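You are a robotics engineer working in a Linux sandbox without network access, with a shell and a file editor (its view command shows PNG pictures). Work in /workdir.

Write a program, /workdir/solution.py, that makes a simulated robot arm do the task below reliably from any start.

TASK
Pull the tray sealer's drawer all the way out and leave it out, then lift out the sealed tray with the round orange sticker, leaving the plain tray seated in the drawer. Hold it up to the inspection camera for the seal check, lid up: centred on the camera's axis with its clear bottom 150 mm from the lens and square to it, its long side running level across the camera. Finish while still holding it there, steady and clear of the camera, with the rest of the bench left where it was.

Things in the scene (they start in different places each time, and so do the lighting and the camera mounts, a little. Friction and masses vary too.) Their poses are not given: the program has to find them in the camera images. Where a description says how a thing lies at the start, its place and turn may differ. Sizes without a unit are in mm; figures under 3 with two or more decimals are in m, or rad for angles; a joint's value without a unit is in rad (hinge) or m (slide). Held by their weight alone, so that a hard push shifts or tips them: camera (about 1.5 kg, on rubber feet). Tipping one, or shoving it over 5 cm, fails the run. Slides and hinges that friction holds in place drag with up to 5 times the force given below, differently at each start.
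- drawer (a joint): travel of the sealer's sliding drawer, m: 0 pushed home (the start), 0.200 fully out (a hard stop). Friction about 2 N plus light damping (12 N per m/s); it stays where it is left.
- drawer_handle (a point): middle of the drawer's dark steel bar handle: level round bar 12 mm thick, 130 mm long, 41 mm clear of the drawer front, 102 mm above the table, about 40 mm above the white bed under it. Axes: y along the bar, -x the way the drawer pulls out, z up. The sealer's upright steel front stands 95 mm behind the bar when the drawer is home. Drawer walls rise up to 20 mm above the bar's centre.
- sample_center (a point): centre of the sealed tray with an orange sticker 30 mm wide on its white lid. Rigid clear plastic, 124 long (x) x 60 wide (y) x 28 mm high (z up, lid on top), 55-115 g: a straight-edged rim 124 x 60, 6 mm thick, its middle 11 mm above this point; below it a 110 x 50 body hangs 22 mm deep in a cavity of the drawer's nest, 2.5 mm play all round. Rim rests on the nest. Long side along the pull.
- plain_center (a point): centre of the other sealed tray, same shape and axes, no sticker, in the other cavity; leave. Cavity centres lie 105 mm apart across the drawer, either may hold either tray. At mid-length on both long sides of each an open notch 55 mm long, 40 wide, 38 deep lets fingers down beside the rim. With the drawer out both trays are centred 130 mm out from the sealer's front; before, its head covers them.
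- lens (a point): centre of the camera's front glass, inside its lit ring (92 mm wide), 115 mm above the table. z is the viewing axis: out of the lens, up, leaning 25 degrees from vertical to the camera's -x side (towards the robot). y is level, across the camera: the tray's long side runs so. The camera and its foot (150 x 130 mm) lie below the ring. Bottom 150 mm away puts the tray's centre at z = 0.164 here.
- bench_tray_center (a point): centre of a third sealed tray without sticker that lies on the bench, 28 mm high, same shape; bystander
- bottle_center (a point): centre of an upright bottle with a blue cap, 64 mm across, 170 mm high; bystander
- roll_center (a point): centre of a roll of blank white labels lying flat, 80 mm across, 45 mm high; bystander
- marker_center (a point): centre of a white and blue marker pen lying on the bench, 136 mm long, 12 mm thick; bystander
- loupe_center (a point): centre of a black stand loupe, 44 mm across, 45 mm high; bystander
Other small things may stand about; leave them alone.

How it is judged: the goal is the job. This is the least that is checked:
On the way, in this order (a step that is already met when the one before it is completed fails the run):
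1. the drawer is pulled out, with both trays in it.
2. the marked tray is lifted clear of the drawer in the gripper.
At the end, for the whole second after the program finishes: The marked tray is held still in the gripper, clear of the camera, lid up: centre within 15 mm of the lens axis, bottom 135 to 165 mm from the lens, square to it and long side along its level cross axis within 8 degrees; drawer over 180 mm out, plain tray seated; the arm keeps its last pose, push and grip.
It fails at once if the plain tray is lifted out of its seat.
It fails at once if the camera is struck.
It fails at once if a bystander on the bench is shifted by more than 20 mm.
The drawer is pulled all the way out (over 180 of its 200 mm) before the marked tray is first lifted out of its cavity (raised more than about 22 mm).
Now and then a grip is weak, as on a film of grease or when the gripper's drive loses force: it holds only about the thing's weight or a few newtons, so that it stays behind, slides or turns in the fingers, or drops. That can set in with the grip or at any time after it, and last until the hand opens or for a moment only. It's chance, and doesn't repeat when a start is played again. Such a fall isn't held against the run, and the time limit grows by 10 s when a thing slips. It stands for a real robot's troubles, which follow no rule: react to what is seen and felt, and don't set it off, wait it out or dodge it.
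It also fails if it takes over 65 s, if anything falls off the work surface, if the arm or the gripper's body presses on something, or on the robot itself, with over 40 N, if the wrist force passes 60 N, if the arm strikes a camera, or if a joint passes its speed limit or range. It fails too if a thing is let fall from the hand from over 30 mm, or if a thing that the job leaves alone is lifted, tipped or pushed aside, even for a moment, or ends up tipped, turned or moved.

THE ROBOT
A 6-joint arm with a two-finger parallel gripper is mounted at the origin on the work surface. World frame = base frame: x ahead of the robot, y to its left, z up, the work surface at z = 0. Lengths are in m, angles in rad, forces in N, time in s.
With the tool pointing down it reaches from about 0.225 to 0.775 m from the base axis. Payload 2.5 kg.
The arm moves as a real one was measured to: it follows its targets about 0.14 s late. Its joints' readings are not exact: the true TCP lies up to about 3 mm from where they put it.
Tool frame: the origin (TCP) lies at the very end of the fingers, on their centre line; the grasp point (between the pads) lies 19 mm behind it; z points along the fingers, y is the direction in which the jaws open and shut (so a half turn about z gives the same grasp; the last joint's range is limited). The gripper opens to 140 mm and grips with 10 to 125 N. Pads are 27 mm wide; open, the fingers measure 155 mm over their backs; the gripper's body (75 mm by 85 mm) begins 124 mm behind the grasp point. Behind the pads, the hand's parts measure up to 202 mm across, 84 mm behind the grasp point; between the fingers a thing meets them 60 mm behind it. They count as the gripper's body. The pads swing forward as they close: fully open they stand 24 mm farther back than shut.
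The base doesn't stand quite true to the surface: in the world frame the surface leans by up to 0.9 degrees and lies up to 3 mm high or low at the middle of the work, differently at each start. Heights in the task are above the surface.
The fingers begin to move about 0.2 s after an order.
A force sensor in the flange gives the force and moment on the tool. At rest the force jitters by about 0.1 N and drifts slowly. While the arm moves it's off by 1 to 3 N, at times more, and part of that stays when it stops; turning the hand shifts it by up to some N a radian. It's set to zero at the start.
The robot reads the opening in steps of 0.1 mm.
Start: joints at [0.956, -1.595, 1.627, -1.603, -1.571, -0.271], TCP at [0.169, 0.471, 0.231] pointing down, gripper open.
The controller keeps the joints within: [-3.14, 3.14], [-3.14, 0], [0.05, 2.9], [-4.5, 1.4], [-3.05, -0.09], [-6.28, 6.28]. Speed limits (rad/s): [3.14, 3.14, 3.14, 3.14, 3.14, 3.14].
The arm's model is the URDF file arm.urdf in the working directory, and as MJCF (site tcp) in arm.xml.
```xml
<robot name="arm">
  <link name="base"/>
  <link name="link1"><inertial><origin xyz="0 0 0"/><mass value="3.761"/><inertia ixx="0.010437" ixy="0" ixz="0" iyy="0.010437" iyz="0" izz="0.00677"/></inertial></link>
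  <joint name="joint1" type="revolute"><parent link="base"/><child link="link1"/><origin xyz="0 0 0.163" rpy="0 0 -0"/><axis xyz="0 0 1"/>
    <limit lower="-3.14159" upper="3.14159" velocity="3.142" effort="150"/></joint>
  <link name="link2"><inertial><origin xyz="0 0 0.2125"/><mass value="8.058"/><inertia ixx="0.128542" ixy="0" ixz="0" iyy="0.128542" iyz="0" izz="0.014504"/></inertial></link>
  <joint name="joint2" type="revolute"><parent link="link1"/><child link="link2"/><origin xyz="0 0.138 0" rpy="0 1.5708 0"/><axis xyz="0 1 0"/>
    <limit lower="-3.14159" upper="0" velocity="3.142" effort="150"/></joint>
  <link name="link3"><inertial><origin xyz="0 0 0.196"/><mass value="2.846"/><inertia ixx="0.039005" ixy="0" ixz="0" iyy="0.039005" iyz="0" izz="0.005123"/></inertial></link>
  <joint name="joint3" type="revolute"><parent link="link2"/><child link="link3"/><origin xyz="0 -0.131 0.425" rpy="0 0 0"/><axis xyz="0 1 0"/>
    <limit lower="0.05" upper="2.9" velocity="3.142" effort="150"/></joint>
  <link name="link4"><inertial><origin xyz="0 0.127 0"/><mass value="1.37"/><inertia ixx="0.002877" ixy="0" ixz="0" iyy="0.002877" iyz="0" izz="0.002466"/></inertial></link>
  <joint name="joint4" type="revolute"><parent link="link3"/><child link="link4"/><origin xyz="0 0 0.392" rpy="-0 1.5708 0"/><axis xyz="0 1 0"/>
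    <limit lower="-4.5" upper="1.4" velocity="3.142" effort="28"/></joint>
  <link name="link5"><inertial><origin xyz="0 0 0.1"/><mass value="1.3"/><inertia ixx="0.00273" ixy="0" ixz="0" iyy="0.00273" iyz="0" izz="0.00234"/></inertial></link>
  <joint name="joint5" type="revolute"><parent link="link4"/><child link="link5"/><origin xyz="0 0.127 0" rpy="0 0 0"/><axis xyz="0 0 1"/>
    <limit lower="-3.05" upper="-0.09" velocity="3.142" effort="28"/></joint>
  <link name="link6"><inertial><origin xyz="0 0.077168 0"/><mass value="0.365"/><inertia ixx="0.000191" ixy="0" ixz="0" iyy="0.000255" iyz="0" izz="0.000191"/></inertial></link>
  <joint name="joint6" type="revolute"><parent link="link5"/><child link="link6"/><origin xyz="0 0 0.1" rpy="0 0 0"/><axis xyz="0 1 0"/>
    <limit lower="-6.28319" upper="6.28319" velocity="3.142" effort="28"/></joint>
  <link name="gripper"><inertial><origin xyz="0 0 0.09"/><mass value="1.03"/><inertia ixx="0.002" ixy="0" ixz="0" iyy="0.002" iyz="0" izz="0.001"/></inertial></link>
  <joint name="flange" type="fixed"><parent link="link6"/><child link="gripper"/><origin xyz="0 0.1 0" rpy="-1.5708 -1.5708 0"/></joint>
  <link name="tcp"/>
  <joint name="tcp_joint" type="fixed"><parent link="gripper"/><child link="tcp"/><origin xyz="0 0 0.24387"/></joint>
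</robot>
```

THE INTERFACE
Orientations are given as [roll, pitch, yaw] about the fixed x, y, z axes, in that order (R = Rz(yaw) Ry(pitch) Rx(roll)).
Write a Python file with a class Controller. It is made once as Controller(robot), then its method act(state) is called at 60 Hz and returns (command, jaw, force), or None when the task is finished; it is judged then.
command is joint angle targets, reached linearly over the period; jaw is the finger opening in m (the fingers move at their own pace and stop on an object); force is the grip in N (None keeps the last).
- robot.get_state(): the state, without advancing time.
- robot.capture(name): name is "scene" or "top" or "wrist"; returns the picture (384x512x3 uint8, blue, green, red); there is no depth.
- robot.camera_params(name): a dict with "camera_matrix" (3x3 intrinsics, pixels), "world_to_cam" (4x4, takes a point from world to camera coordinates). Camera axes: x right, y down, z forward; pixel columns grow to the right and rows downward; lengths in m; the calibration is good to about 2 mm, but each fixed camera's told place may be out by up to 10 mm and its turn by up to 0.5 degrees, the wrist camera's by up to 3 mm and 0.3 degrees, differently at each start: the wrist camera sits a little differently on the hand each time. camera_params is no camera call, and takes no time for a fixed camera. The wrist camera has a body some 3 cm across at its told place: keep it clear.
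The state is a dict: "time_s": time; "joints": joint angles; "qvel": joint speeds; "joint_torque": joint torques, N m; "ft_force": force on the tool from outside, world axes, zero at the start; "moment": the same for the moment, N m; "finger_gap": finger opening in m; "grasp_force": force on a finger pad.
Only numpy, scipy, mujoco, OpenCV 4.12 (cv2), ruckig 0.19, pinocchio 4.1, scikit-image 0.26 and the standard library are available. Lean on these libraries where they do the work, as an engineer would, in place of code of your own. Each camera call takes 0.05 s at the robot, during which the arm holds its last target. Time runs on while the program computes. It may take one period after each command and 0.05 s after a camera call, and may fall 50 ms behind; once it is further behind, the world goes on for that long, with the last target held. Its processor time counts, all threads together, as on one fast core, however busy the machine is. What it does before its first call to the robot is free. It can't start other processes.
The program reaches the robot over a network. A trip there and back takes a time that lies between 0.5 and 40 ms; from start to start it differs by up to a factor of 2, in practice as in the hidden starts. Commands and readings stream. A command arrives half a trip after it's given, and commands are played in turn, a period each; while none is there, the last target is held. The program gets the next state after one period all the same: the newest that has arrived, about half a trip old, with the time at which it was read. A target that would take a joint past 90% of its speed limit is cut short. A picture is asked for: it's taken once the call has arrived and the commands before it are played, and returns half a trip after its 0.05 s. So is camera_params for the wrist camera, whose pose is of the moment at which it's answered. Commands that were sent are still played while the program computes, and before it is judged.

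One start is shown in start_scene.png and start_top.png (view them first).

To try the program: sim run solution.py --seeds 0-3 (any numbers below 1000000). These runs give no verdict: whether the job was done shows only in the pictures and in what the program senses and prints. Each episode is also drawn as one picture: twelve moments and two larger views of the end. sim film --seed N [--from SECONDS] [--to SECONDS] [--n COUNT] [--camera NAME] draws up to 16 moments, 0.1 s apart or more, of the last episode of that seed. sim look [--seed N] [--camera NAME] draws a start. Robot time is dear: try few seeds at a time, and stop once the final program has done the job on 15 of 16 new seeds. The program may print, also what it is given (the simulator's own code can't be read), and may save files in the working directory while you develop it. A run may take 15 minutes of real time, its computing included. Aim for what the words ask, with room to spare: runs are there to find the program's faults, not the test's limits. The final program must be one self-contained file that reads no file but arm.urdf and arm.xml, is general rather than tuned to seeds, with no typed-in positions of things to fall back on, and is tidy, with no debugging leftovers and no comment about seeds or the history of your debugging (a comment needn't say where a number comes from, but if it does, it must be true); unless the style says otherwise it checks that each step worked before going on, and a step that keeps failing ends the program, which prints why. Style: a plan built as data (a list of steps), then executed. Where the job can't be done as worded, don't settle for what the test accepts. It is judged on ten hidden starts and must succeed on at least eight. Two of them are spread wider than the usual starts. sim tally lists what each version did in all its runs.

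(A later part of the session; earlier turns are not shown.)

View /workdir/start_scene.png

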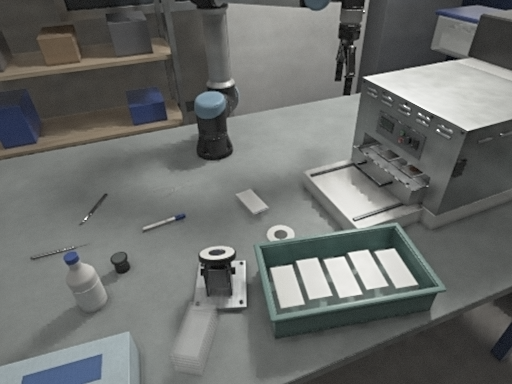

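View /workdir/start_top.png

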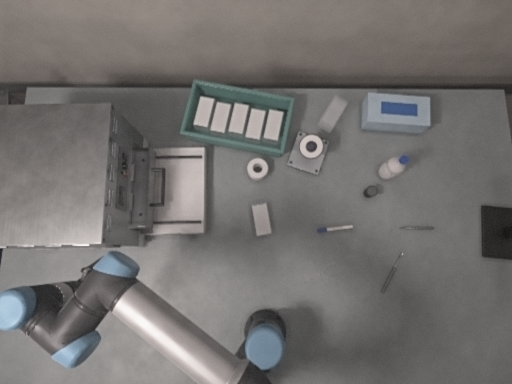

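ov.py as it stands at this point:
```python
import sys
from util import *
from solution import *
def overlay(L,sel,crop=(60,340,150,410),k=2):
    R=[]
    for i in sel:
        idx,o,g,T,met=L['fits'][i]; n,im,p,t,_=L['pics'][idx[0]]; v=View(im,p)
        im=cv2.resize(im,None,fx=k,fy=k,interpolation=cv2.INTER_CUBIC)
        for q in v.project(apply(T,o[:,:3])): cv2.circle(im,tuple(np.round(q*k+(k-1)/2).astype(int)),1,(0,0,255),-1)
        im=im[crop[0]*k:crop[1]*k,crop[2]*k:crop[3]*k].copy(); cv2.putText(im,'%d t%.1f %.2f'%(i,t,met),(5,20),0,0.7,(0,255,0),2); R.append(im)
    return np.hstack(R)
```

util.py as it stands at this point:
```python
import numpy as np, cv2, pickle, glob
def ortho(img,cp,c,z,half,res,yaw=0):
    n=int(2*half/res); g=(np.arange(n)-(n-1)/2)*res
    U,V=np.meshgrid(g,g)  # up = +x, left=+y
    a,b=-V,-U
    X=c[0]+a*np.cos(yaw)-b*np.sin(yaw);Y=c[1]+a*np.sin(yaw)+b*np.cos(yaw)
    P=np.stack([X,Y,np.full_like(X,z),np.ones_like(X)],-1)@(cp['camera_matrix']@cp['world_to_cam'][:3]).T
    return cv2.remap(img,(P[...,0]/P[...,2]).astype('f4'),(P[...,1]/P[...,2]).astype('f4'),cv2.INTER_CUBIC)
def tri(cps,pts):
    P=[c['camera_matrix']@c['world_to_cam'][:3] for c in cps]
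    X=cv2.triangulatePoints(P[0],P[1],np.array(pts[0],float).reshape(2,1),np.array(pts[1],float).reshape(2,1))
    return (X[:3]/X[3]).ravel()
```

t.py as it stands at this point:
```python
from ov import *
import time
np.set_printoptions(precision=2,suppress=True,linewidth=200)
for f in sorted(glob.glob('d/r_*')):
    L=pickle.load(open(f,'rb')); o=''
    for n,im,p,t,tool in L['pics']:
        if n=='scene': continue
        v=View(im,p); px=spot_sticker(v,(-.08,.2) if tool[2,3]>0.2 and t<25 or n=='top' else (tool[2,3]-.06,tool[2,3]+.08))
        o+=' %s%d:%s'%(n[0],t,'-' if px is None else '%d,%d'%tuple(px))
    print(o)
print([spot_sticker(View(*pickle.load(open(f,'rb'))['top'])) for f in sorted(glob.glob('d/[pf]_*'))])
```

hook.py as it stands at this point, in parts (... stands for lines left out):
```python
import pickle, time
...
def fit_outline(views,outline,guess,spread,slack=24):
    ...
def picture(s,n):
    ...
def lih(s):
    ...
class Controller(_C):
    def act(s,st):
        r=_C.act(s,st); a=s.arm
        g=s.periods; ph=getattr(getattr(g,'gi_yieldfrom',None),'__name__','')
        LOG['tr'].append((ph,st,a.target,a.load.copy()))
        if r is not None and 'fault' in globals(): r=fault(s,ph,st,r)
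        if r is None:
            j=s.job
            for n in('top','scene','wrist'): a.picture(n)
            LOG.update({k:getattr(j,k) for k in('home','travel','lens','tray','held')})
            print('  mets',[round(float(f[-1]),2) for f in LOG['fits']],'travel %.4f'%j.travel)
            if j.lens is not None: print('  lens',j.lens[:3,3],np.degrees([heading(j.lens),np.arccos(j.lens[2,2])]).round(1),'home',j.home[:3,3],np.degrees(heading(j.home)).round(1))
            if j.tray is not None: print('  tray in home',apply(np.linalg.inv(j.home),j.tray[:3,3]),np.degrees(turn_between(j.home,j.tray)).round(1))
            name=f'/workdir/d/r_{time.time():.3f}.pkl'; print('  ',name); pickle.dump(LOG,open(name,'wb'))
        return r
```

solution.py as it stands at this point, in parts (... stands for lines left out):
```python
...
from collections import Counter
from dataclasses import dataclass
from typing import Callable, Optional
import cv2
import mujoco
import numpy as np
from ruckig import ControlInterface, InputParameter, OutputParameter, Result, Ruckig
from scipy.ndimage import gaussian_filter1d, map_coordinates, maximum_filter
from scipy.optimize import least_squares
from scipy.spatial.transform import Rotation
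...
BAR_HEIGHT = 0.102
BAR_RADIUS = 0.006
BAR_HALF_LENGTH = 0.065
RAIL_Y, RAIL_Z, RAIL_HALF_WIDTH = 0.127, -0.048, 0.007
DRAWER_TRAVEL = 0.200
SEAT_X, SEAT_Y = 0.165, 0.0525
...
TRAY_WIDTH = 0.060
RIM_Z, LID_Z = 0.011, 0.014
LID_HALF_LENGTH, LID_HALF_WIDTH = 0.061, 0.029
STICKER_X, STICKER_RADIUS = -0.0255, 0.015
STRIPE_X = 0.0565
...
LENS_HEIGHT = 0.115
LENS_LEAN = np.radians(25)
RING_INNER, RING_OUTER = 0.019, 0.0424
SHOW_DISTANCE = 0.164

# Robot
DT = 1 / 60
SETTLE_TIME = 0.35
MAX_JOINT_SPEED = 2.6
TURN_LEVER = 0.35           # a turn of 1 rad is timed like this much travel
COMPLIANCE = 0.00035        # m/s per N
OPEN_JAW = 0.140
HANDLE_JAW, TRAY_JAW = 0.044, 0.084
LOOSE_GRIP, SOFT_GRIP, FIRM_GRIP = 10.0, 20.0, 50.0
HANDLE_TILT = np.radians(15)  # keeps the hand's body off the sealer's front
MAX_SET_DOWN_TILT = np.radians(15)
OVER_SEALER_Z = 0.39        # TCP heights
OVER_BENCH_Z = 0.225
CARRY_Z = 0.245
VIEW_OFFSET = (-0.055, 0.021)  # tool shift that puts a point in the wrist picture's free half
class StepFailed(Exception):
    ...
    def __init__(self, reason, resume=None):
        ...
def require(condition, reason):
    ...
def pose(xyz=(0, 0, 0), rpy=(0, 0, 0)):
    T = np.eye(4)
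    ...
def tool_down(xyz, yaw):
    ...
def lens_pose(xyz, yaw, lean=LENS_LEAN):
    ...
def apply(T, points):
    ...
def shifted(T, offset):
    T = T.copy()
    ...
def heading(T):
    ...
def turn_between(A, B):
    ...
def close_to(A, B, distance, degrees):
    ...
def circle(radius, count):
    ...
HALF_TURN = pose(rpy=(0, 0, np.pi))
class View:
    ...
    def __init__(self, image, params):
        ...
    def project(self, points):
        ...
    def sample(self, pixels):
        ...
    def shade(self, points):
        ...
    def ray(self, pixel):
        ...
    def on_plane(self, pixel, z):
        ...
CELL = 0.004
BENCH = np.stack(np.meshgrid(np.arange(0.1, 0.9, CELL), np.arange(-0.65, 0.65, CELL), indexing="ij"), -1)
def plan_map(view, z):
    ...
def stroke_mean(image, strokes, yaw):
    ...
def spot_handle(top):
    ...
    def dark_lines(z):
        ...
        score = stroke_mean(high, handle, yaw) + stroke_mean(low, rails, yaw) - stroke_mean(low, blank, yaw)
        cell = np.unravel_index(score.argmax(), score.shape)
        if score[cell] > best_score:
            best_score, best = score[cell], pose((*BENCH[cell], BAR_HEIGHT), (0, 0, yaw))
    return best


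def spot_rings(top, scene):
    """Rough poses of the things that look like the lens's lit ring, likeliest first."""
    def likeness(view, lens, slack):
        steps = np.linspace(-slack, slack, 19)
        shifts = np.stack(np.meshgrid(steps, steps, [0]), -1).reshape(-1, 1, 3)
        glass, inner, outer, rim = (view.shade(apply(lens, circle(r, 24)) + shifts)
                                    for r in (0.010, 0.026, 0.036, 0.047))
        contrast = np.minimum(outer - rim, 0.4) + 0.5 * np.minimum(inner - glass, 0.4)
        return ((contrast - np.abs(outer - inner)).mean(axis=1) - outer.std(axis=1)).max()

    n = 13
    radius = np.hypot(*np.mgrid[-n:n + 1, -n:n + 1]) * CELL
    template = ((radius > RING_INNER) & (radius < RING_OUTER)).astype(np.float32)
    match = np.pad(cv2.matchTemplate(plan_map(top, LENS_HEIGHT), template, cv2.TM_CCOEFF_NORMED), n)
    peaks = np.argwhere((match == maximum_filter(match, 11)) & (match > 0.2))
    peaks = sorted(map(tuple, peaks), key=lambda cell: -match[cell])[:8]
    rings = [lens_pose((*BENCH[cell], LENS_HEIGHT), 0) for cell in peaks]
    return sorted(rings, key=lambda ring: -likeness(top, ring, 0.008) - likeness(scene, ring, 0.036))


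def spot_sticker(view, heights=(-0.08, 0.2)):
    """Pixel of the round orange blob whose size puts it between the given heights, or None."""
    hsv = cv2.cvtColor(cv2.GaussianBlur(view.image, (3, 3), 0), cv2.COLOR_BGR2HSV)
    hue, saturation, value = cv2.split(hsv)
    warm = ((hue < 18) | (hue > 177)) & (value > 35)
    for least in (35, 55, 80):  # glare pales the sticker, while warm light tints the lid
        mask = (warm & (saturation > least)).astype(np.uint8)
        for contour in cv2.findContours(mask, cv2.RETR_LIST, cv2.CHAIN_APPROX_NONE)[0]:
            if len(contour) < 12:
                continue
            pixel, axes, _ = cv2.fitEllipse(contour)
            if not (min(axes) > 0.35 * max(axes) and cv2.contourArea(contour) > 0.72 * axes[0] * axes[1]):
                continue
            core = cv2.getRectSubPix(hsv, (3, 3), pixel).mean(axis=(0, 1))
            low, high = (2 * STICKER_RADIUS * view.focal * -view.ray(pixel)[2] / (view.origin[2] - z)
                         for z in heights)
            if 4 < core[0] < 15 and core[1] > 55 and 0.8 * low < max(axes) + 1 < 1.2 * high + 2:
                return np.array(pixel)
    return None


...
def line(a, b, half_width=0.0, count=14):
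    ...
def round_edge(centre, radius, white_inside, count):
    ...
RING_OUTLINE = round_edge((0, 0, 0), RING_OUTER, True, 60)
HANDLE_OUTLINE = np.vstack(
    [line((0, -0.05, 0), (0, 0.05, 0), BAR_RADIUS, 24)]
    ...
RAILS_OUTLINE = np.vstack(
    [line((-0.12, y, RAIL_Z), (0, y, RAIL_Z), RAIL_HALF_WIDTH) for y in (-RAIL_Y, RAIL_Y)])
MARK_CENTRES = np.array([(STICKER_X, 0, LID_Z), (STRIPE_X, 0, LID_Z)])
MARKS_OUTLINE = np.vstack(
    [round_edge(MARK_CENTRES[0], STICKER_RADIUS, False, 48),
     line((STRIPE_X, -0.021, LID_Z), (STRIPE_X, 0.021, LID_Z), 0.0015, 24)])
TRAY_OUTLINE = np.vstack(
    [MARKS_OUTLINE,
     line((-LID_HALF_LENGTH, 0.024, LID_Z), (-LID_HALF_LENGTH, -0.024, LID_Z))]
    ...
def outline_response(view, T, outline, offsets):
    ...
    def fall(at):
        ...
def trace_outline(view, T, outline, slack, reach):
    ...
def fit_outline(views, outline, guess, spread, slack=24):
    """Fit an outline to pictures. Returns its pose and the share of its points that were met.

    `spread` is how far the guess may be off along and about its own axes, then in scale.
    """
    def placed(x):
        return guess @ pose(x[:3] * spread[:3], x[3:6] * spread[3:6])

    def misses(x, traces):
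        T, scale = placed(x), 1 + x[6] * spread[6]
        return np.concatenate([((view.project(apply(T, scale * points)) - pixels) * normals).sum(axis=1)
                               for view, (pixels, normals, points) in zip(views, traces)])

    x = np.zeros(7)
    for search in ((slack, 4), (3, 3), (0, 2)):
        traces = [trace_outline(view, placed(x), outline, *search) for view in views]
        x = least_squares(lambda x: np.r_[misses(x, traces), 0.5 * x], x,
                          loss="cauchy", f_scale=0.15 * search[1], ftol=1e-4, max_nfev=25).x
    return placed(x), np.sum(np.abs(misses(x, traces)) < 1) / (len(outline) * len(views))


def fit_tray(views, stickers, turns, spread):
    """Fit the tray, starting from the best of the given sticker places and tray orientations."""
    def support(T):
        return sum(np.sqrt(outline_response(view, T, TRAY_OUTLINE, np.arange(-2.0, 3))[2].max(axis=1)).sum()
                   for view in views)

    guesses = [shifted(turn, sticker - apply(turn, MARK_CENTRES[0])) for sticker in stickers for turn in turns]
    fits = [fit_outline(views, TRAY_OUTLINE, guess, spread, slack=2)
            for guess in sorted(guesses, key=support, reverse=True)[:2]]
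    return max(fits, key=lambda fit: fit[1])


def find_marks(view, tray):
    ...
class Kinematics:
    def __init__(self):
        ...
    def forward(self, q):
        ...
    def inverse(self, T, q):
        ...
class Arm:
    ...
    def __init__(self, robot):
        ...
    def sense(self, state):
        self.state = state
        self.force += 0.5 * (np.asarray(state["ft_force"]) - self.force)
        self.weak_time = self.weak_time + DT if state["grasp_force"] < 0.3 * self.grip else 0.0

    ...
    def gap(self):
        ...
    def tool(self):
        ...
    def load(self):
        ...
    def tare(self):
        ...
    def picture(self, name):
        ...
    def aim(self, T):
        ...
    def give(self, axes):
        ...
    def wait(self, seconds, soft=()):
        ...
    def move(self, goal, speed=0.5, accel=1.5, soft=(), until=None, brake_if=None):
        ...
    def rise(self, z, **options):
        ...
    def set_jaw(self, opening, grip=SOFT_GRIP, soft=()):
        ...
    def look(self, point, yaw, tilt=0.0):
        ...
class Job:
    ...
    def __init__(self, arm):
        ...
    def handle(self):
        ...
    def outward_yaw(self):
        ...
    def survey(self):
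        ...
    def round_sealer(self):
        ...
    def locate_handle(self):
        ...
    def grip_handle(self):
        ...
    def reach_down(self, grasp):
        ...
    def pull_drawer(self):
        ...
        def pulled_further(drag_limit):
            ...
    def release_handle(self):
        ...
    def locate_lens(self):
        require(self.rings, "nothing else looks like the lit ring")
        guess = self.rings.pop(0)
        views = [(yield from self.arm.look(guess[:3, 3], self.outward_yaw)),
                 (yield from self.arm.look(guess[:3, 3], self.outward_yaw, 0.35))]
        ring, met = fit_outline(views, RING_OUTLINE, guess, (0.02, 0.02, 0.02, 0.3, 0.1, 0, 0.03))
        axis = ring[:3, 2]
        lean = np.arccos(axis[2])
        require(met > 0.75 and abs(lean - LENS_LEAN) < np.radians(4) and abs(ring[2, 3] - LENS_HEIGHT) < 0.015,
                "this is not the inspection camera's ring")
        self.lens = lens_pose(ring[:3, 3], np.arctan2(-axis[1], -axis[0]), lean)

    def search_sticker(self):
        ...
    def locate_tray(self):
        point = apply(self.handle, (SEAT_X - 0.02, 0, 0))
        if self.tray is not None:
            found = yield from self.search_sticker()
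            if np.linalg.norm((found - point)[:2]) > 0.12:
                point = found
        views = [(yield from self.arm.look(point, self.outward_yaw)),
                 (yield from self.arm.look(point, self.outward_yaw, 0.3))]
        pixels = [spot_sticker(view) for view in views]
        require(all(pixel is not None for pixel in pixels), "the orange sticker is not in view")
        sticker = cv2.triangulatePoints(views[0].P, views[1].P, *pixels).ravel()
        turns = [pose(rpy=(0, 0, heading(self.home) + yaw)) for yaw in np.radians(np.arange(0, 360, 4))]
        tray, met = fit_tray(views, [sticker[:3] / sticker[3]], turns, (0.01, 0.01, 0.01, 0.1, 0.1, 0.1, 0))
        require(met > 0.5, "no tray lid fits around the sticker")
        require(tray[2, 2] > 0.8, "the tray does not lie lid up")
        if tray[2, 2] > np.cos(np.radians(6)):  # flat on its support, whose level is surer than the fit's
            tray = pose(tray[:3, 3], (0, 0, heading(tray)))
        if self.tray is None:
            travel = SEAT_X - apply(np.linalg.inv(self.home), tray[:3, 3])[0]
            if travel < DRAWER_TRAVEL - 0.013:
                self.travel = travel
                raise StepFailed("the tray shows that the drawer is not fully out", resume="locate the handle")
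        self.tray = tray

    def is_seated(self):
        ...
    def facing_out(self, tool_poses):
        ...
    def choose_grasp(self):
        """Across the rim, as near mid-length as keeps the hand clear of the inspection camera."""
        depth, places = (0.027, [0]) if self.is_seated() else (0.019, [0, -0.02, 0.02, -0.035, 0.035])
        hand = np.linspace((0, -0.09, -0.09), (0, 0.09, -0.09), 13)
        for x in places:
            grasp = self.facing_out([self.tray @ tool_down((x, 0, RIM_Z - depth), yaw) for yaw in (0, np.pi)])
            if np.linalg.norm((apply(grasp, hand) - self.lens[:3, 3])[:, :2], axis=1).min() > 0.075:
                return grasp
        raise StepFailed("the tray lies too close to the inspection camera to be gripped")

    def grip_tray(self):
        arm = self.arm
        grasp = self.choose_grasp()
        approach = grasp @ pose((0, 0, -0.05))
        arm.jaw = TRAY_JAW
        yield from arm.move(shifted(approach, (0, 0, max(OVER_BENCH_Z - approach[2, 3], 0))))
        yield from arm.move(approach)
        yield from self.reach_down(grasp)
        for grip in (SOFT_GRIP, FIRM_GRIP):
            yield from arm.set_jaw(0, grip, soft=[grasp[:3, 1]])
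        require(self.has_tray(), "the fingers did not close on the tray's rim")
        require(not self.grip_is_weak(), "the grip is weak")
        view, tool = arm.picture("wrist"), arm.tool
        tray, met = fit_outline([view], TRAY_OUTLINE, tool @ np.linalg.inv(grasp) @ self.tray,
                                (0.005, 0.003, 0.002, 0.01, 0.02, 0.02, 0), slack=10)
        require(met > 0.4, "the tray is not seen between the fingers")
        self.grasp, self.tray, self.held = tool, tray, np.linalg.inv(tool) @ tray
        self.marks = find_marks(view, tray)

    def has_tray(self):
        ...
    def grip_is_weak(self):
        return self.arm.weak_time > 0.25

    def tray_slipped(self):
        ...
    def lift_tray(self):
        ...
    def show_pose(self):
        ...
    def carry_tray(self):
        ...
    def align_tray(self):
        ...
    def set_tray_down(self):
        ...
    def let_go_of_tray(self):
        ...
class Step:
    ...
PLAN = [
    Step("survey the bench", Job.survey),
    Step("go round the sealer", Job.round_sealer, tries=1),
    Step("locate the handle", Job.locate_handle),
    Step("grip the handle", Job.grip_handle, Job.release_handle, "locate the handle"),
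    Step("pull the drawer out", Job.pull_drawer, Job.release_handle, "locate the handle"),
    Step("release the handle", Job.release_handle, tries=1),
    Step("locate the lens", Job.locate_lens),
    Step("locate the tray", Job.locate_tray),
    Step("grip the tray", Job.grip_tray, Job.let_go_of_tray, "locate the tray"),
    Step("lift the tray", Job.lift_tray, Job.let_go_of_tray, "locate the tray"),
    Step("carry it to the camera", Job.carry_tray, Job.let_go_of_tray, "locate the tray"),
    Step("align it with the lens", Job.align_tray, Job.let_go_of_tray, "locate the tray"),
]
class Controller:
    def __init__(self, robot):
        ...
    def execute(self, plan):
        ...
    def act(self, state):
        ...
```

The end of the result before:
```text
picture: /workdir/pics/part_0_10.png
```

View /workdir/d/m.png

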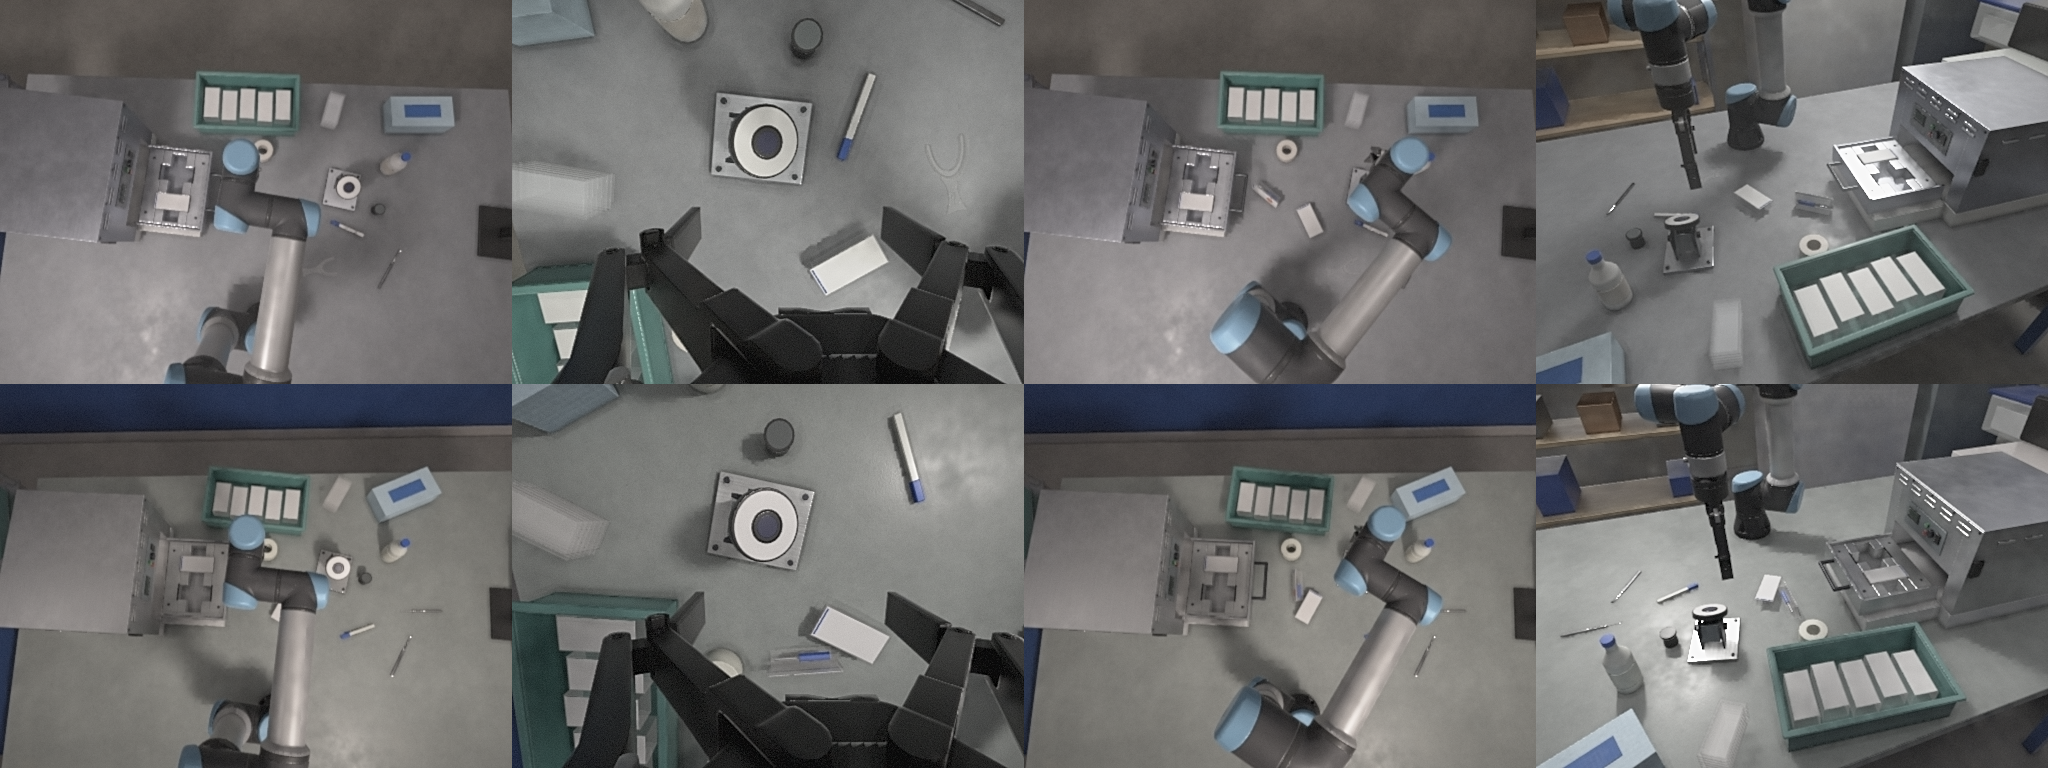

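```bash
cd /workdir; sed -i 's/(0.027, \[0\])/(0.031, [0])/; s/np.cos(np.radians(6))/np.cos(np.radians(4.5))/' solution.py
python - <<'E'
h=open('hook.py').read()
h=h.replace("            LOG.update(","""            w=[(p,round(st['time_s'],2)) for p,st,_,_ in LOG['tr'] if p in('pull_drawer','lift_tray','carry_tray','align_tray') and st['grasp_force']<12]
            if w: print('  WEAK',w[0],w[-1],len(w))
            LOG.update(""")
open('hook.py','w').write(h)
E
python -c "
from ov import *
for f in sorted(glob.glob('d/r_*')):
    L=pickle.load(open(f,'rb'))
    print([(np.degrees(T[2,:2]).round(1).tolist()) for idx,o,g,T,m in L['fits'] if len(idx)==2 and len(o)>90][::2])
"
cat solution.py hook.py > dev.py; sim run dev.py --seeds 100-111 | grep -v 'drawn\|printed\|mets\|lens \['
```

```text
[[1.0, 0.2]]
[[1.7, -0.1], [12.1, -0.5]]
[[0.1, 1.7], [0.1, 1.8]]
[[1.2, -1.4]]
[[0.9, -0.4]]
[[0.8, 1.2]]
[[-2.1, 3.8]]
[[0.0, 2.0]]
[[-0.6, 1.8]]
[[0.2, 0.8], [0.3, 1.2], [0.1, 0.5]]
[[-1.0, 1.9]]
[[-1.9, -0.4], [-1.5, -0.5]]
[[-0.6, 1.0], [-0.5, 0.8]]
seed 100: ran (34.38 s, 3.98 s of it while the program computed)
  peaks (forces smoothed over 0.04 s; joint_speed as a share of its limit): {'wrist_N': 16.67, 'joint_speed': 0.46}
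      hand t=29.0 False [ -0.   -0.2 -20.4] pitch -0.0 gap 58.3 F 50.1
      hand t=32.9 False [ -0.   -0.2 -20.4] pitch -0.0 gap 58.3 F 50.2
    Done: the drawer is out and the marked tray is held at the inspection camera.
      tray in home [-0.0319  0.05    0.0006] [-0.  -0.  -0.1]
       /workdir/d/r_1799220449.190.pkl
seed 101: ran (32.07 s, 2.12 s of it while the program computed)
  peaks (forces smoothed over 0.04 s; joint_speed as a share of its limit): {'wrist_N': 17.77, 'joint_speed': 0.48}
      hand t=26.9 False [  0.4   0.8 -20.3] pitch 0.2 gap 59.4 F 18.6
      hand t=30.5 False [  0.4   0.8 -20.3] pitch 0.2 gap 59.4 F 18.6
    Done: the drawer is out and the marked tray is held at the inspection camera.
      tray in home [-0.0322 -0.0537  0.0024] [ 0.2 -0.1  1. ]
       /workdir/d/r_1799220441.578.pkl
seed 102: ran (26.0 s, 2.27 s of it while the program computed)
  peaks (forces smoothed over 0.04 s; joint_speed as a share of its limit): {'wrist_N': 18.92, 'joint_speed': 0.55}
    19.4 s: 'locate the lens' failed: this is not the inspection camera's ring
    22.1 s: 'locate the lens' failed: this is not the inspection camera's ring
    24.4 s: 'locate the lens' failed: this is not the inspection camera's ring
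    Giving up: 'locate the lens' failed 3 time(s): this is not the inspection camera's ring
       /workdir/d/r_1799220421.800.pkl
seed 103: ran (33.57 s, 2.42 s of it while the program computed)
  peaks (forces smoothed over 0.04 s; joint_speed as a share of its limit): {'wrist_N': 16.8, 'joint_speed': 0.48}
      hand t=27.2 False [  0.1   1.2 -20.2] pitch 0.0 gap 58.3 F 50.2
      hand t=30.9 True [ -0.3   1.2 -15.7] pitch 1.3 gap 57.9 F 55.5
      hand t=32.1 False [ -0.3   1.2 -15.7] pitch 1.3 gap 57.9 F 55.5
    Done: the drawer is out and the marked tray is held at the inspection camera.
      WEAK ('carry_tray', 28.17) ('carry_tray', 28.22) 4
      tray in home [-0.0307 -0.0516  0.0015] [ 0.  -0.3 -0.1]
       /workdir/d/r_1799220451.558.pkl
seed 104: ran (33.42 s, 2.44 s of it while the program computed)
  peaks (forces smoothed over 0.04 s; joint_speed as a share of its limit): {'wrist_N': 17.18, 'joint_speed': 0.54}
      hand t=27.6 False [ -0.5  -0.2 -20.1] pitch 1.0 gap 58.3 F 50.2
      hand t=31.8 False [ -0.5  -0.2 -20.1] pitch 1.0 gap 58.3 F 50.2
    Done: the drawer is out and the marked tray is held at the inspection camera.
      tray in home [-0.0321  0.0507  0.0001] [ 1.  -0.1  1. ]
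       /workdir/d/r_1799220535.949.pkl
seed 105: ran (32.59 s, 2.15 s of it while the program computed)
  peaks (forces smoothed over 0.04 s; joint_speed as a share of its limit): {'wrist_N': 19.38, 'joint_speed': 0.41}
      hand t=26.9 False [  0.3   2.4 -20.6] pitch -0.1 gap 58.3 F 50.1
      hand t=31.0 False [  0.3   2.4 -20.6] pitch -0.1 gap 58.3 F 50.2
    Done: the drawer is out and the marked tray is held at the inspection camera.
      tray in home [-0.0321 -0.0494  0.0006] [-0.1 -0.1 -0.5]
       /workdir/d/r_1799220554.822.pkl
seed 106: ran (32.69 s, 2.1 s of it while the program computed)
  peaks (forces smoothed over 0.04 s; joint_speed as a share of its limit): {'wrist_N': 19.07, 'joint_speed': 0.46}
      hand t=27.2 False [  1.1   0.4 -23.6] pitch -1.0 gap 58.3 F 50.2
      hand t=31.2 False [  1.1   0.4 -23.6] pitch -1.0 gap 58.3 F 50.2
    Done: the drawer is out and the marked tray is held at the inspection camera.
      tray in home [-0.035   0.0526  0.0035] [-1.   0.1  0.2]
       /workdir/d/r_1799220557.473.pkl
seed 107: ran (41.89 s, 1.97 s of it while the program computed)
  peaks (forces smoothed over 0.04 s; joint_speed as a share of its limit): {'wrist_N': 18.16, 'joint_speed': 0.43}
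    27.2 s: 'lift the tray' failed: the tray is no longer between the fingers
      hand t=36.1 False [ -0.7   0.9 -20. ] pitch -0.4 gap 58.3 F 50.2
      hand t=40.3 False [ -0.7   0.9 -20. ] pitch -0.4 gap 58.3 F 50.2
    Done: the drawer is out and the marked tray is held at the inspection camera.
      WEAK ('lift_tray', 25.9) ('lift_tray', 27.14) 72
      tray in home [-0.0347  0.0535 -0.0007] [-0.4  0.   0.9]
       /workdir/d/r_1799220621.523.pkl
seed 108: ran (33.18 s, 2.48 s of it while the program computed)
  peaks (forces smoothed over 0.04 s; joint_speed as a share of its limit): {'wrist_N': 16.53, 'joint_speed': 0.43}
      hand t=27.4 False [ -0.1  -0.5 -19.8] pitch 0.2 gap 58.3 F 50.2
      hand t=31.6 False [ -0.1  -0.5 -19.8] pitch 0.2 gap 58.3 F 50.2
    Done: the drawer is out and the marked tray is held at the inspection camera.
      tray in home [-0.0315  0.049  -0.0044] [ 0.2 -0.3 -0.5]
       /workdir/d/r_1799220650.476.pkl
seed 109: ran (32.04 s, 2.36 s of it while the program computed)
  peaks (forces smoothed over 0.04 s; joint_speed as a share of its limit): {'wrist_N': 16.75, 'joint_speed': 0.52}
      hand t=26.9 False [ -0.4   3.2 -20.6] pitch -0.5 gap 58.3 F 50.2
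      hand t=30.5 False [ -0.4   3.2 -20.6] pitch -0.5 gap 58.3 F 50.2
    Done: the drawer is out and the marked tray is held at the inspection camera.
      tray in home [-0.0306  0.0597  0.0021] [-0.5 -0.2  0.2]
       /workdir/d/r_1799220668.313.pkl
seed 110: ran (32.88 s, 2.54 s of it while the program computed)
  peaks (forces smoothed over 0.04 s; joint_speed as a share of its limit): {'wrist_N': 18.3, 'joint_speed': 0.43}
      hand t=27.5 False [ -0.1  -0.9 -21.3] pitch 0.5 gap 58.3 F 50.2
      hand t=31.4 False [ -0.1  -0.9 -21.3] pitch 0.5 gap 58.3 F 50.2
    Done: the drawer is out and the marked tray is held at the inspection camera.
      tray in home [-0.0331  0.051   0.0012] [ 0.5 -3.9 -1.1]
       /workdir/d/r_1799220668.104.pkl
seed 111: ran (32.94 s, 1.85 s of it while the program computed)
  peaks (forces smoothed over 0.04 s; joint_speed as a share of its limit): {'wrist_N': 16.46, 'joint_speed': 0.46}
      hand t=27.1 False [ -0.5   0.9 -20.8] pitch -0.2 gap 58.3 F 50.2
      hand t=31.4 False [ -0.5   0.9 -20.8] pitch -0.2 gap 58.3 F 50.2
    Done: the drawer is out and the marked tray is held at the inspection camera.
      tray in home [-0.033   0.0524  0.0004] [-0.2 -0.   0.6]
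       /workdir/d/r_1799220742.602.pkl
12 run
```

```bash
cd /workdir; python -c "
from ov import *
np.set_printoptions(precision=3,suppress=True)
L=pickle.load(open('d/r_1799220421.800.pkl','rb'))
for idx,o,g,T,m in L['fits']: print(idx,g[:3,3],T[:3,3],np.degrees(np.arccos(T[2,2])),np.degrees(np.arctan2(-T[1,2],-T[0,2])),m)
P=L['pics']; a=np.hstack([P[i][1] for i in(0,1,4,5)])
L=pickle.load(open('d/r_1799220441.578.pkl','rb'));last=0
for ph,st,T,l in L['tr']:
    if 22<st['time_s'] and abs(st['grasp_force']-last)>2: print(ph,st['time_s'],st['finger_gap'],st['grasp_force']); last=st['grasp_force']
L=pickle.load(open('d/r_1799220668.104.pkl','rb'))
for idx,o,g,T,m in L['fits']: print(idx,T[:3,3],np.degrees(T[2,:2]),m)
b=overlay(L,[2,4],crop=(60,230,200,370),k=6); b=cv2.resize(b,(2048,1024))
cv2.imwrite('d/m.png',np.vstack([a,b]))
"
```

View /workdir/d/m.png

```text
[2, 3] [0.52  0.29  0.102] [0.513 0.279 0.104] 0.0 -180.0 0.859375
[4, 5] [0.616 0.062 0.115] [0.617 0.047 0.068] 48.21249683931684 1.517815828108123 0.13333333333333333
[6, 7] [ 0.44  -0.262  0.115] [ 0.421 -0.274  0.156] 32.92914255910592 -59.3544304005361 0.11666666666666667
[8, 9] [ 0.468 -0.262  0.115] [ 0.478 -0.255  0.028] 25.119705837195962 0.5919240014678459 0.016666666666666666
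grip_tray 25.1333 0.0594 19.085896611213684
grip_tray 25.2833 0.05834400000000001 50.019327091795276
grip_tray 25.3833 0.05887200000000001 31.17337703704834
grip_tray 25.4 0.05913600000000001 24.35881018638611
grip_tray 25.4167 0.059268 21.52845561504364
grip_tray 25.4667 0.0594 19.177373349666595
[2, 3] [0.52  0.385 0.103] [0. 0.] 0.9453125
[4, 5] [ 0.544 -0.136  0.115] [24.81   5.161] 1.0
[6, 7] [0.469 0.351 0.103] [ 0.194 -1.765] 0.9761904761904762
[6, 7] [0.469 0.351 0.103] [ 0.253 -1.543] 0.9682539682539683
[8] [0.47  0.352 0.104] [ 0.547 -3.94 ] 0.8253968253968254
[8] [0.47  0.351 0.105] [ 0.09 -3.94] 0.8611111111111112
[9] [0.469 0.351 0.149] [ 0.083 -3.895] 0.8611111111111112
[10] [ 0.473 -0.152  0.263] [ -0.344 -25.329] 0.8611111111111112
```

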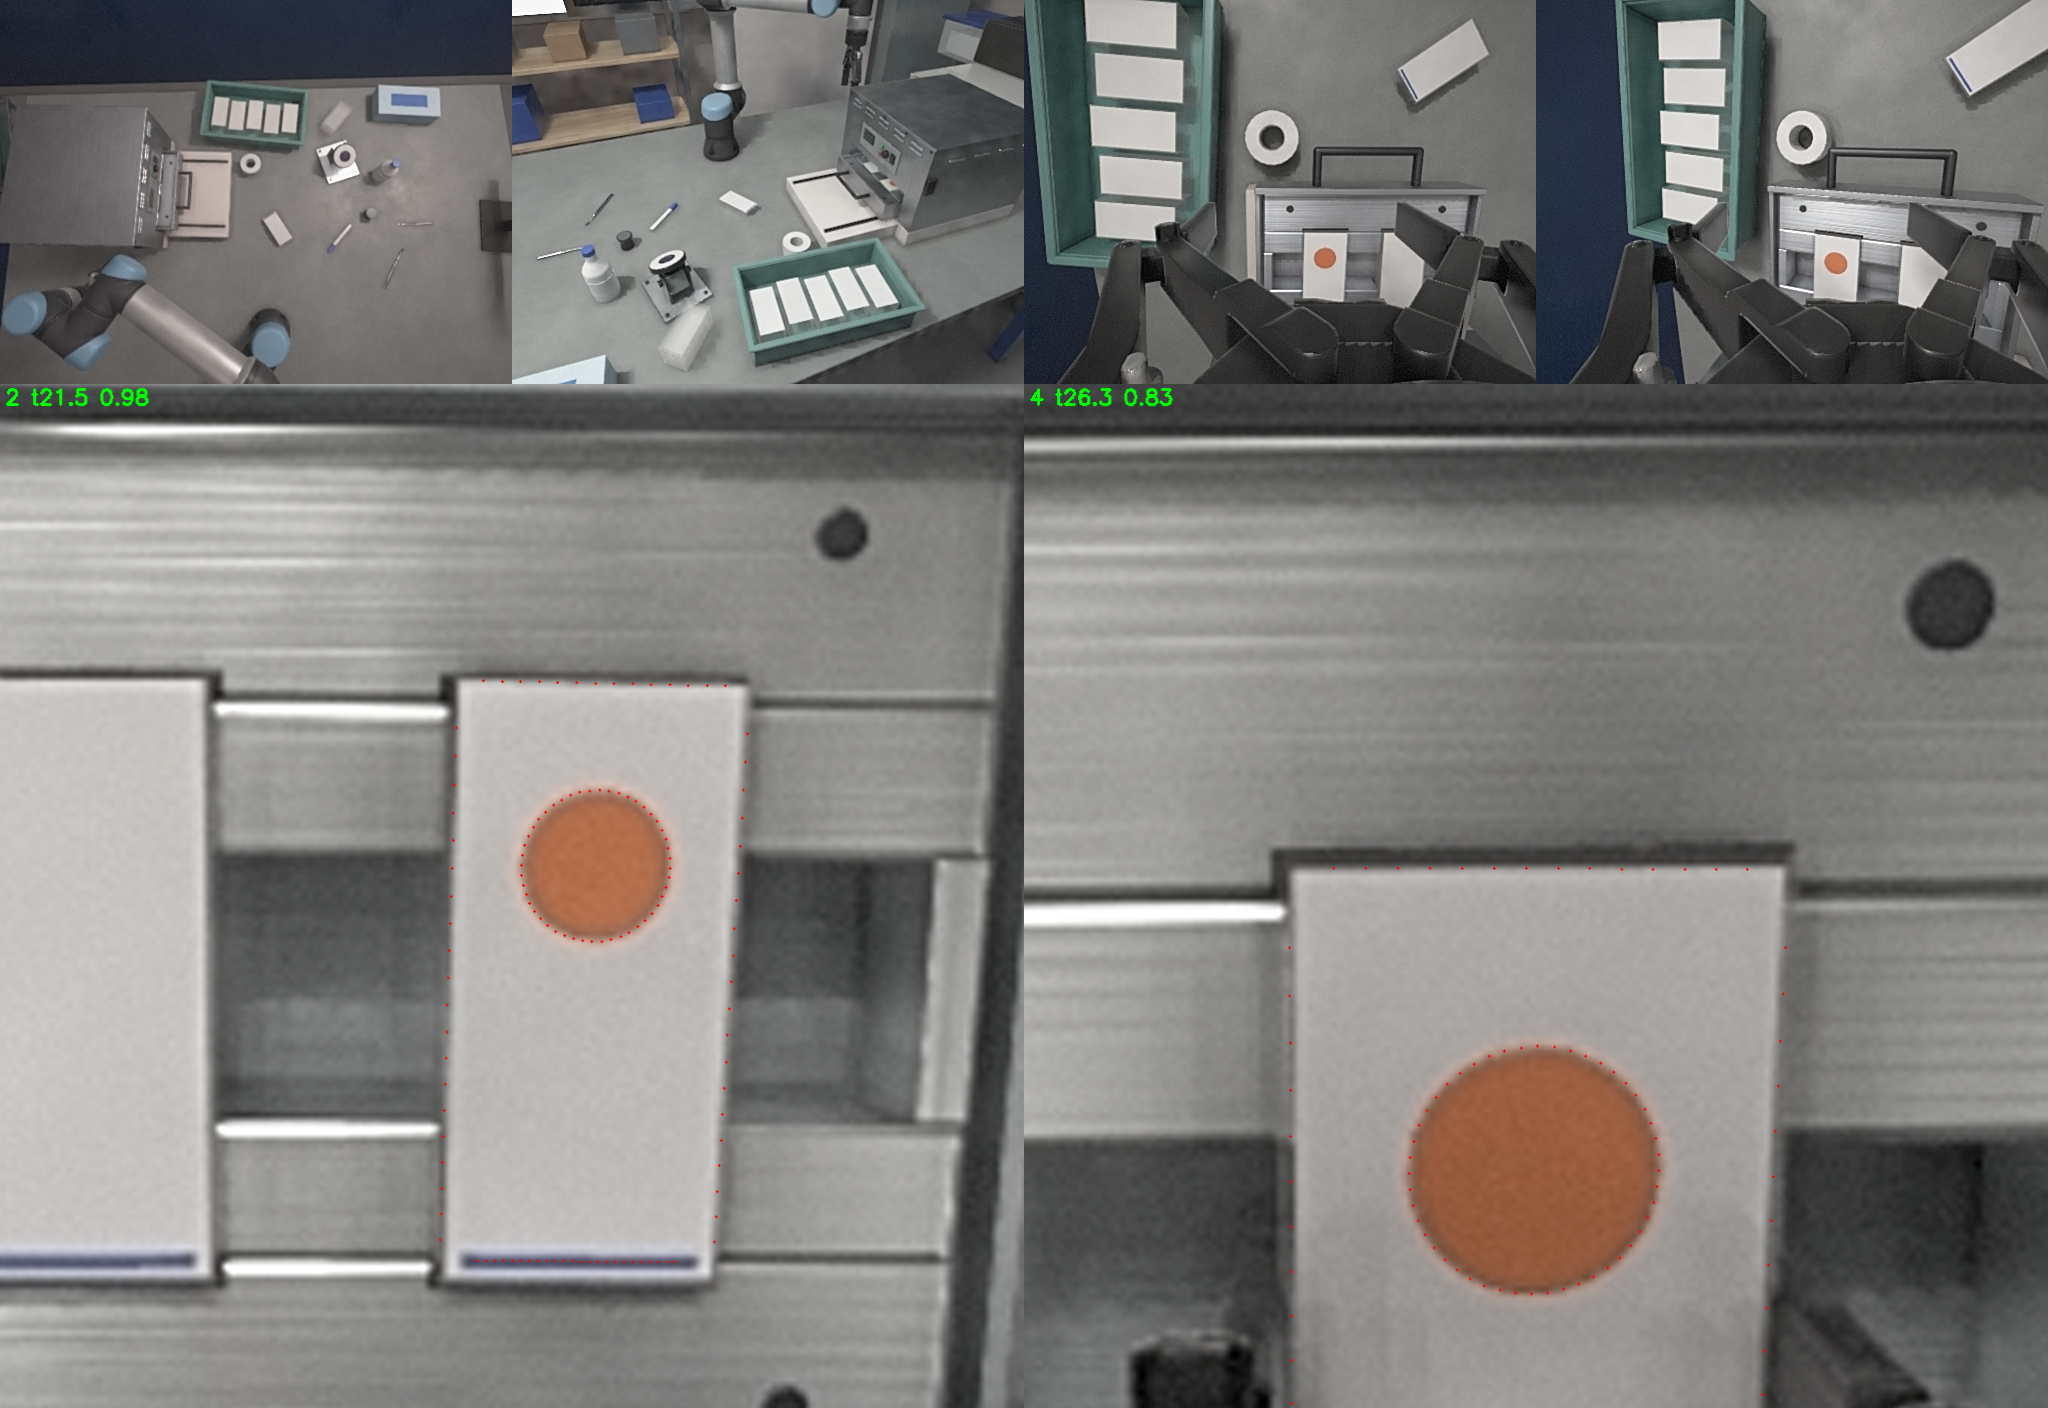

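```bash
cd /workdir; python - <<'E'
s=open('solution.py').read()
def rep(a,b):
    global s
    assert s.count(a)==1,a
    s=s.replace(a,b)
def between(a,b,new):
    global s
    i=s.index(a); j=s.index(b,i); s=s[:i]+new+s[j:]
between('def spot_rings','def spot_sticker','''def spot_rings(top, scene):
    """Rough poses of the things that look like the lens's lit ring, likeliest first."""
    def likeness(view, ring, slack):
        """How well a white band lies between dark glass and a dark rim, allowing for a shift."""
        steps = np.arange(-slack, slack + 1e-6, 0.002)
        shifts = np.stack(np.meshgrid(steps, steps, [0]), -1).reshape(-1, 1, 3)
        glass, inner, outer, rim = (view.shade(apply(ring, circle(r, 16)) + shifts)
                                    for r in (0.012, 0.027, 0.035, 0.046))
        contrast = np.minimum(outer - rim, 0.4) + 0.5 * np.minimum(inner - glass, 0.4)
        return ((contrast - np.abs(outer - inner)).mean(axis=1) - outer.std(axis=1)).max()

    # The smaller template leaves out the ring's surroundings, where the steel foot may glare.
    bench, cells = plan_map(top, LENS_HEIGHT), []
    for n in (13, 7):
        radius = np.hypot(*np.mgrid[-n:n + 1, -n:n + 1]) * CELL
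        template = ((radius > RING_INNER) & (radius < RING_OUTER)).astype(np.float32)
        match = np.pad(cv2.matchTemplate(bench, template, cv2.TM_CCOEFF_NORMED), n)
        peaks = np.argwhere((match == maximum_filter(match, 11)) & (match > 0.2))
        for cell in sorted(map(tuple, peaks), key=lambda cell: -match[cell])[:6]:
            if all(np.linalg.norm(np.subtract(cell, other)) > 3 for other in cells):
                cells.append(cell)
    rings = [lens_pose((*BENCH[cell], LENS_HEIGHT), 0) for cell in cells]
    return sorted(rings, key=lambda ring: -likeness(top, ring, 0.008) - likeness(scene, ring, 0.04))


''')
between('    x = np.zeros(7)\n','    return placed(x), np.sum','''    def cost(x, traces, tolerance):
        miss = misses(x, traces) / tolerance
        return np.r_[tolerance * np.sign(miss) * np.sqrt(np.log1p(miss ** 2)), 0.5 * x]  # Cauchy loss, prior

    x = np.zeros(7)
    for slide, reach in ((slack, 4), (3, 3), (0, 2)):
        traces = [trace_outline(view, placed(x), outline, slide, reach) for view in views]
        x = least_squares(cost, x, args=(traces, 0.15 * reach), ftol=1e-4, max_nfev=25).x
''')
rep('(0.005, 0.003, 0.002, 0.01, 0.02, 0.02, 0)','(0.005, 0.003, 0.002, 0, 0.01, 0.003, 0)')
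rep('< 0.3 * self.grip','< 0.6 * self.grip')
rep('''        return self.arm.weak_time > 0.25
''','''        """True if the drive has lost force and there is time left to take a new grip."""
        return self.arm.weak_time > 0.25 and self.arm.state["time_s"] < LAST_REGRIP_TIME
''')
rep('SETTLE_TIME = 0.35\n','SETTLE_TIME = 0.35\nLAST_REGRIP_TIME = 42.0     # later, a weak grip is kept for as long as it holds\n')
open('solution.py','w').write(s)
t=s.replace("    return sorted(rings, key=lambda ring: -likeness(top, ring, 0.008) - likeness(scene, ring, 0.04))","    return sorted([(likeness(top,r,.008),likeness(scene,r,.04),r) for r in rings],key=lambda o:-o[0]-o[1])")
open('solt.py','w').write(t)
E
cat > t.py <<'E'
from util import *
from solt import *
import time
np.set_printoptions(precision=3,suppress=True,linewidth=200)
for f in sorted(glob.glob('d/r_*')):
    L=pickle.load(open(f,'rb'));P=L['pics'];V=[View(*p[1:3]) for p in P];t=time.time()
    o=spot_rings(V[0],V[1]);t=time.time()-t
    idx,ol,g,T,m=L['fits'][0]; H,mh=fit_outline([V[i] for i in idx],ol,g,(0.02, 0.02, 0.01, 0, 0, 0.05, 0.005))
    s='H %.1f %.2f'%(1e3*np.linalg.norm(H[:3,3]-T[:3,3]),mh)
    if L['lens'] is not None:
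        idx=[x[0] for x in L['fits'] if len(x[1])==60][0]
        R,mr=fit_outline([V[i] for i in idx],RING_OUTLINE,o[0][2],(0.02, 0.02, 0.02, 0.3, 0.1, 0, 0.03)); s+=' R %.1f %.1f %.2f'%(1e3*np.linalg.norm(R[:3,3]-L['lens'][:3,3]),np.degrees(np.arccos(min(1,R[:3,2]@L['lens'][:3,2]))),mr)
    print(np.array(o[0][:2]),o[0][2][:2,3],np.array(o[1][:2]),'%.2fs'%t,s)
E
python t.py
```

```text
[0.567 0.39 ] [ 0.472 -0.274] [ 0.391 -0.007] 0.30s H 0.1 0.99 R 0.0 0.0 1.00
[0.573 0.329] [ 0.588 -0.282] [0.424 0.038] 0.22s H 0.4 1.00 R 0.0 0.1 1.00
[0.496 0.289] [ 0.46  -0.094] [0.426 0.047] 0.23s H 0.4 0.98 R 0.0 0.0 1.00
[0.576 0.232] [ 0.536 -0.262] [0.419 0.   ] 0.32s H 0.5 0.98 R 0.0 0.0 1.00
[0.585 0.51 ] [ 0.536 -0.15 ] [0.443 0.013] 0.26s H 0.7 0.96 R 0.0 0.0 1.00
[0.577 0.514] [ 0.628 -0.254] [ 0.462 -0.011] 0.31s H 0.5 0.86 R 0.0 0.0 1.00
[0.558 0.452] [ 0.504 -0.222] [ 0.469 -0.033] 0.22s H 2.0 0.98 R 0.0 0.1 1.00
[0.575 0.471] [ 0.66 -0.23] [ 0.43  -0.012] 0.32s H 0.1 0.98 R 0.0 0.0 1.00
[0.581 0.308] [ 0.524 -0.254] [0.426 0.032] 0.30s H 0.0 1.00 R 0.1 0.1 1.00
[0.581 0.419] [ 0.648 -0.194] [0.452 0.031] 0.14s H 1.2 1.00 R 0.1 0.1 1.00
[0.558 0.38 ] [ 0.5  -0.29] [ 0.433 -0.004] 0.30s H 1.8 0.91 R 0.0 0.0 1.00
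[0.568 0.307] [ 0.516 -0.23 ] [0.451 0.032] 0.30s H 0.4 0.98 R 0.0 0.0 1.00
[0.549 0.555] [ 0.648 -0.138] [0.408 0.02 ] 0.29s H 1.9 1.00 R 0.0 0.0 1.00
[0.413 0.345] [ 0.632 -0.286] [0.407 0.016] 0.31s H 2.3 0.99
[0.562 0.404] [ 0.468 -0.09 ] [0.433 0.014] 0.30s H 0.3 1.00 R 0.0 0.0 1.00
[0.536 0.188] [ 0.492 -0.23 ] [0.441 0.032] 0.29s H 0.0 0.95 R 0.0 0.0 1.00
[0.542 0.474] [ 0.652 -0.218] [ 0.086 -0.001] 0.33s H 0.6 0.77 R 0.0 0.0 1.00
[0.511 0.422] [ 0.424 -0.27 ] [ 0.399 -0.003] 0.26s H 0.0 1.00 R 0.0 0.0 1.00
[0.577 0.475] [ 0.544 -0.254] [0.388 0.052] 0.30s H 0.2 0.99 R 0.0 0.0 1.00
[0.579 0.439] [ 0.664 -0.206] [0.405 0.008] 0.29s H 0.3 0.98 R 0.0 0.1 1.00
[0.578 0.441] [ 0.544 -0.37 ] [ 0.412 -0.022] 0.34s H 0.3 0.98 R 2.4 3.5 0.90
[0.512 0.432] [ 0.632 -0.218] [0.375 0.01 ] 0.30s H 1.4 0.98 R 0.0 0.0 1.00
[0.434 0.369] [ 0.528 -0.138] [0.418 0.022] 0.39s H 0.8 0.93 R 0.2 0.2 1.00
[0.56  0.495] [ 0.46  -0.182] [-0.024  0.495] 0.28s H 0.6 1.00 R 0.0 0.0 1.00
[0.571 0.442] [ 0.632 -0.334] [ 0.47  -0.003] 0.31s H 0.1 1.00 R 0.0 0.1 1.00
```

```bash
cd /workdir; python - <<'E'
s=open('solution.py').read()
def rep(a,b):
    global s
    assert s.count(a)==1,a
    s=s.replace(a,b)
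rep('''def fit_tray(''','''def fit_ring(views, place):
    """Fit the lit ring near a place, whichever way the camera is turned."""
    spread = (0.02, 0.02, 0.02, 0.3, 0.1, 0, 0.03)
    fits = [fit_outline(views, RING_OUTLINE, lens_pose(place, yaw), spread) for yaw in (0, -0.5, 0.5)]
    return fit_outline(views, RING_OUTLINE, max(fits, key=lambda fit: fit[1])[0], spread, slack=2)


def fit_tray(''')
rep('fit_outline(views, RING_OUTLINE, guess, (0.02, 0.02, 0.02, 0.3, 0.1, 0, 0.03))','fit_ring(views, guess[:3, 3])')
rep('require(met > 0.75 and','require(met > 0.8 and')
open('solution.py','w').write(s)
E
cat > t.py <<'E'
from util import *
from solution import *
rng=np.random.default_rng(0)
np.set_printoptions(precision=2,suppress=True,linewidth=200)
for f in sorted(glob.glob('d/r_*')):
    L=pickle.load(open(f,'rb'));P=L['pics'];V=[View(*p[1:3]) for p in P]
    if L['lens'] is None: continue
    idx,ol,g,T,m=L['fits'][0]; E=[];F=[]
    ir=[x[0] for x in L['fits'] if len(x[1])==60][0]
    for k in range(5):
        H,mh=fit_outline([V[i] for i in idx],ol,T@pose(rng.uniform(-1,1,3)*(.02,.02,.007),(0,0,rng.uniform(-.05,.05))),(0.02, 0.02, 0.01, 0, 0, 0.05, 0.005))
        E.append((*(1e3*np.abs(H[:3,3]-T[:3,3])),np.degrees(abs(heading(H)-heading(T))),-mh))
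        R,mr=fit_ring([V[i] for i in ir],L['lens'][:3,3]+rng.uniform(-1,1,3)*(.02,.02,.007))
        F.append((1e3*np.linalg.norm(R[:3,3]-L['lens'][:3,3]),np.degrees(np.arccos(min(1,R[:3,2]@L['lens'][:3,2]))),-mr))
    print(np.max(E,0),np.max(F,0),np.degrees(heading(L['lens'])).round())
E
python t.py
```

```text
[ 0.04  0.08  0.28  0.04 -0.99] [ 0.07  0.12 -1.  ] -8.0
[ 0.17  0.21  0.83  0.13 -0.97] [ 0.16  0.13 -1.  ] -18.0
[ 0.16  0.13  0.49  0.1  -0.97] [ 0.25  0.2  -1.  ] 6.0
[ 0.07  0.11  0.35  0.02 -0.91] [ 0.24  0.14 -1.  ] -20.0
[ 0.04  0.18  0.68  0.04 -0.96] [ 0.31  0.36 -1.  ] 3.0
[ 0.13  0.2   0.73  0.03 -0.87] [ 0.07  0.15 -1.  ] -5.0
[ 0.15  0.56  1.92  0.03 -0.98] [ 0.13  0.22 -1.  ] -3.0
[ 0.08  0.06  0.17  0.04 -0.98] [ 0.1   0.11 -1.  ] -11.0
[ 0.04  0.04  0.12  0.02 -1.  ] [ 0.18  0.12 -1.  ] 15.0
[ 0.09  0.29  1.04  0.02 -1.  ] [ 0.07  0.06 -1.  ] 13.0
[ 0.11  0.53  1.8   0.02 -0.92] [ 0.17  0.28 -1.  ] -11.0
[ 0.05  0.13  0.45  0.02 -0.98] [ 0.2   0.19 -1.  ] -17.0
[ 0.05  0.52  1.87  0.02 -1.  ] [ 0.15  0.21 -1.  ] 6.0
[ 0.16  0.08  0.24  0.06 -0.99] [ 0.21  0.11 -1.  ] -7.0
[ 0.04  0.06  0.23  0.01 -0.93] [ 0.1  0.2 -1. ] 19.0
[ 0.17  0.13  0.57  0.05 -0.77] [ 0.28  0.19 -1.  ] -12.0
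[ 0.04  0.1   0.22  0.01 -1.  ] [ 0.19  0.58 -1.  ] 2.0
[ 1.7   0.88  2.79  0.03 -0.72] [ 0.11  0.21 -1.  ] 0.0
[ 0.04  0.16  0.42  0.02 -0.97] [ 0.2   0.21 -1.  ] -17.0
[ 0.04  0.14  0.39  0.05 -0.98] [ 2.72  3.94 -0.91] -9.0
[ 0.09  0.42  1.28  0.05 -0.95] [ 0.03  0.13 -1.  ] 11.0
[ 0.08  0.23  0.82  0.05 -0.93] [ 0.2   0.41 -1.  ] 13.0
[ 0.08  0.21  0.71  0.06 -1.  ] [ 0.09  0.1  -1.  ] -1.0
[ 0.06  0.06  0.11  0.05 -1.  ] [ 0.08  0.17 -1.  ] 12.0
```

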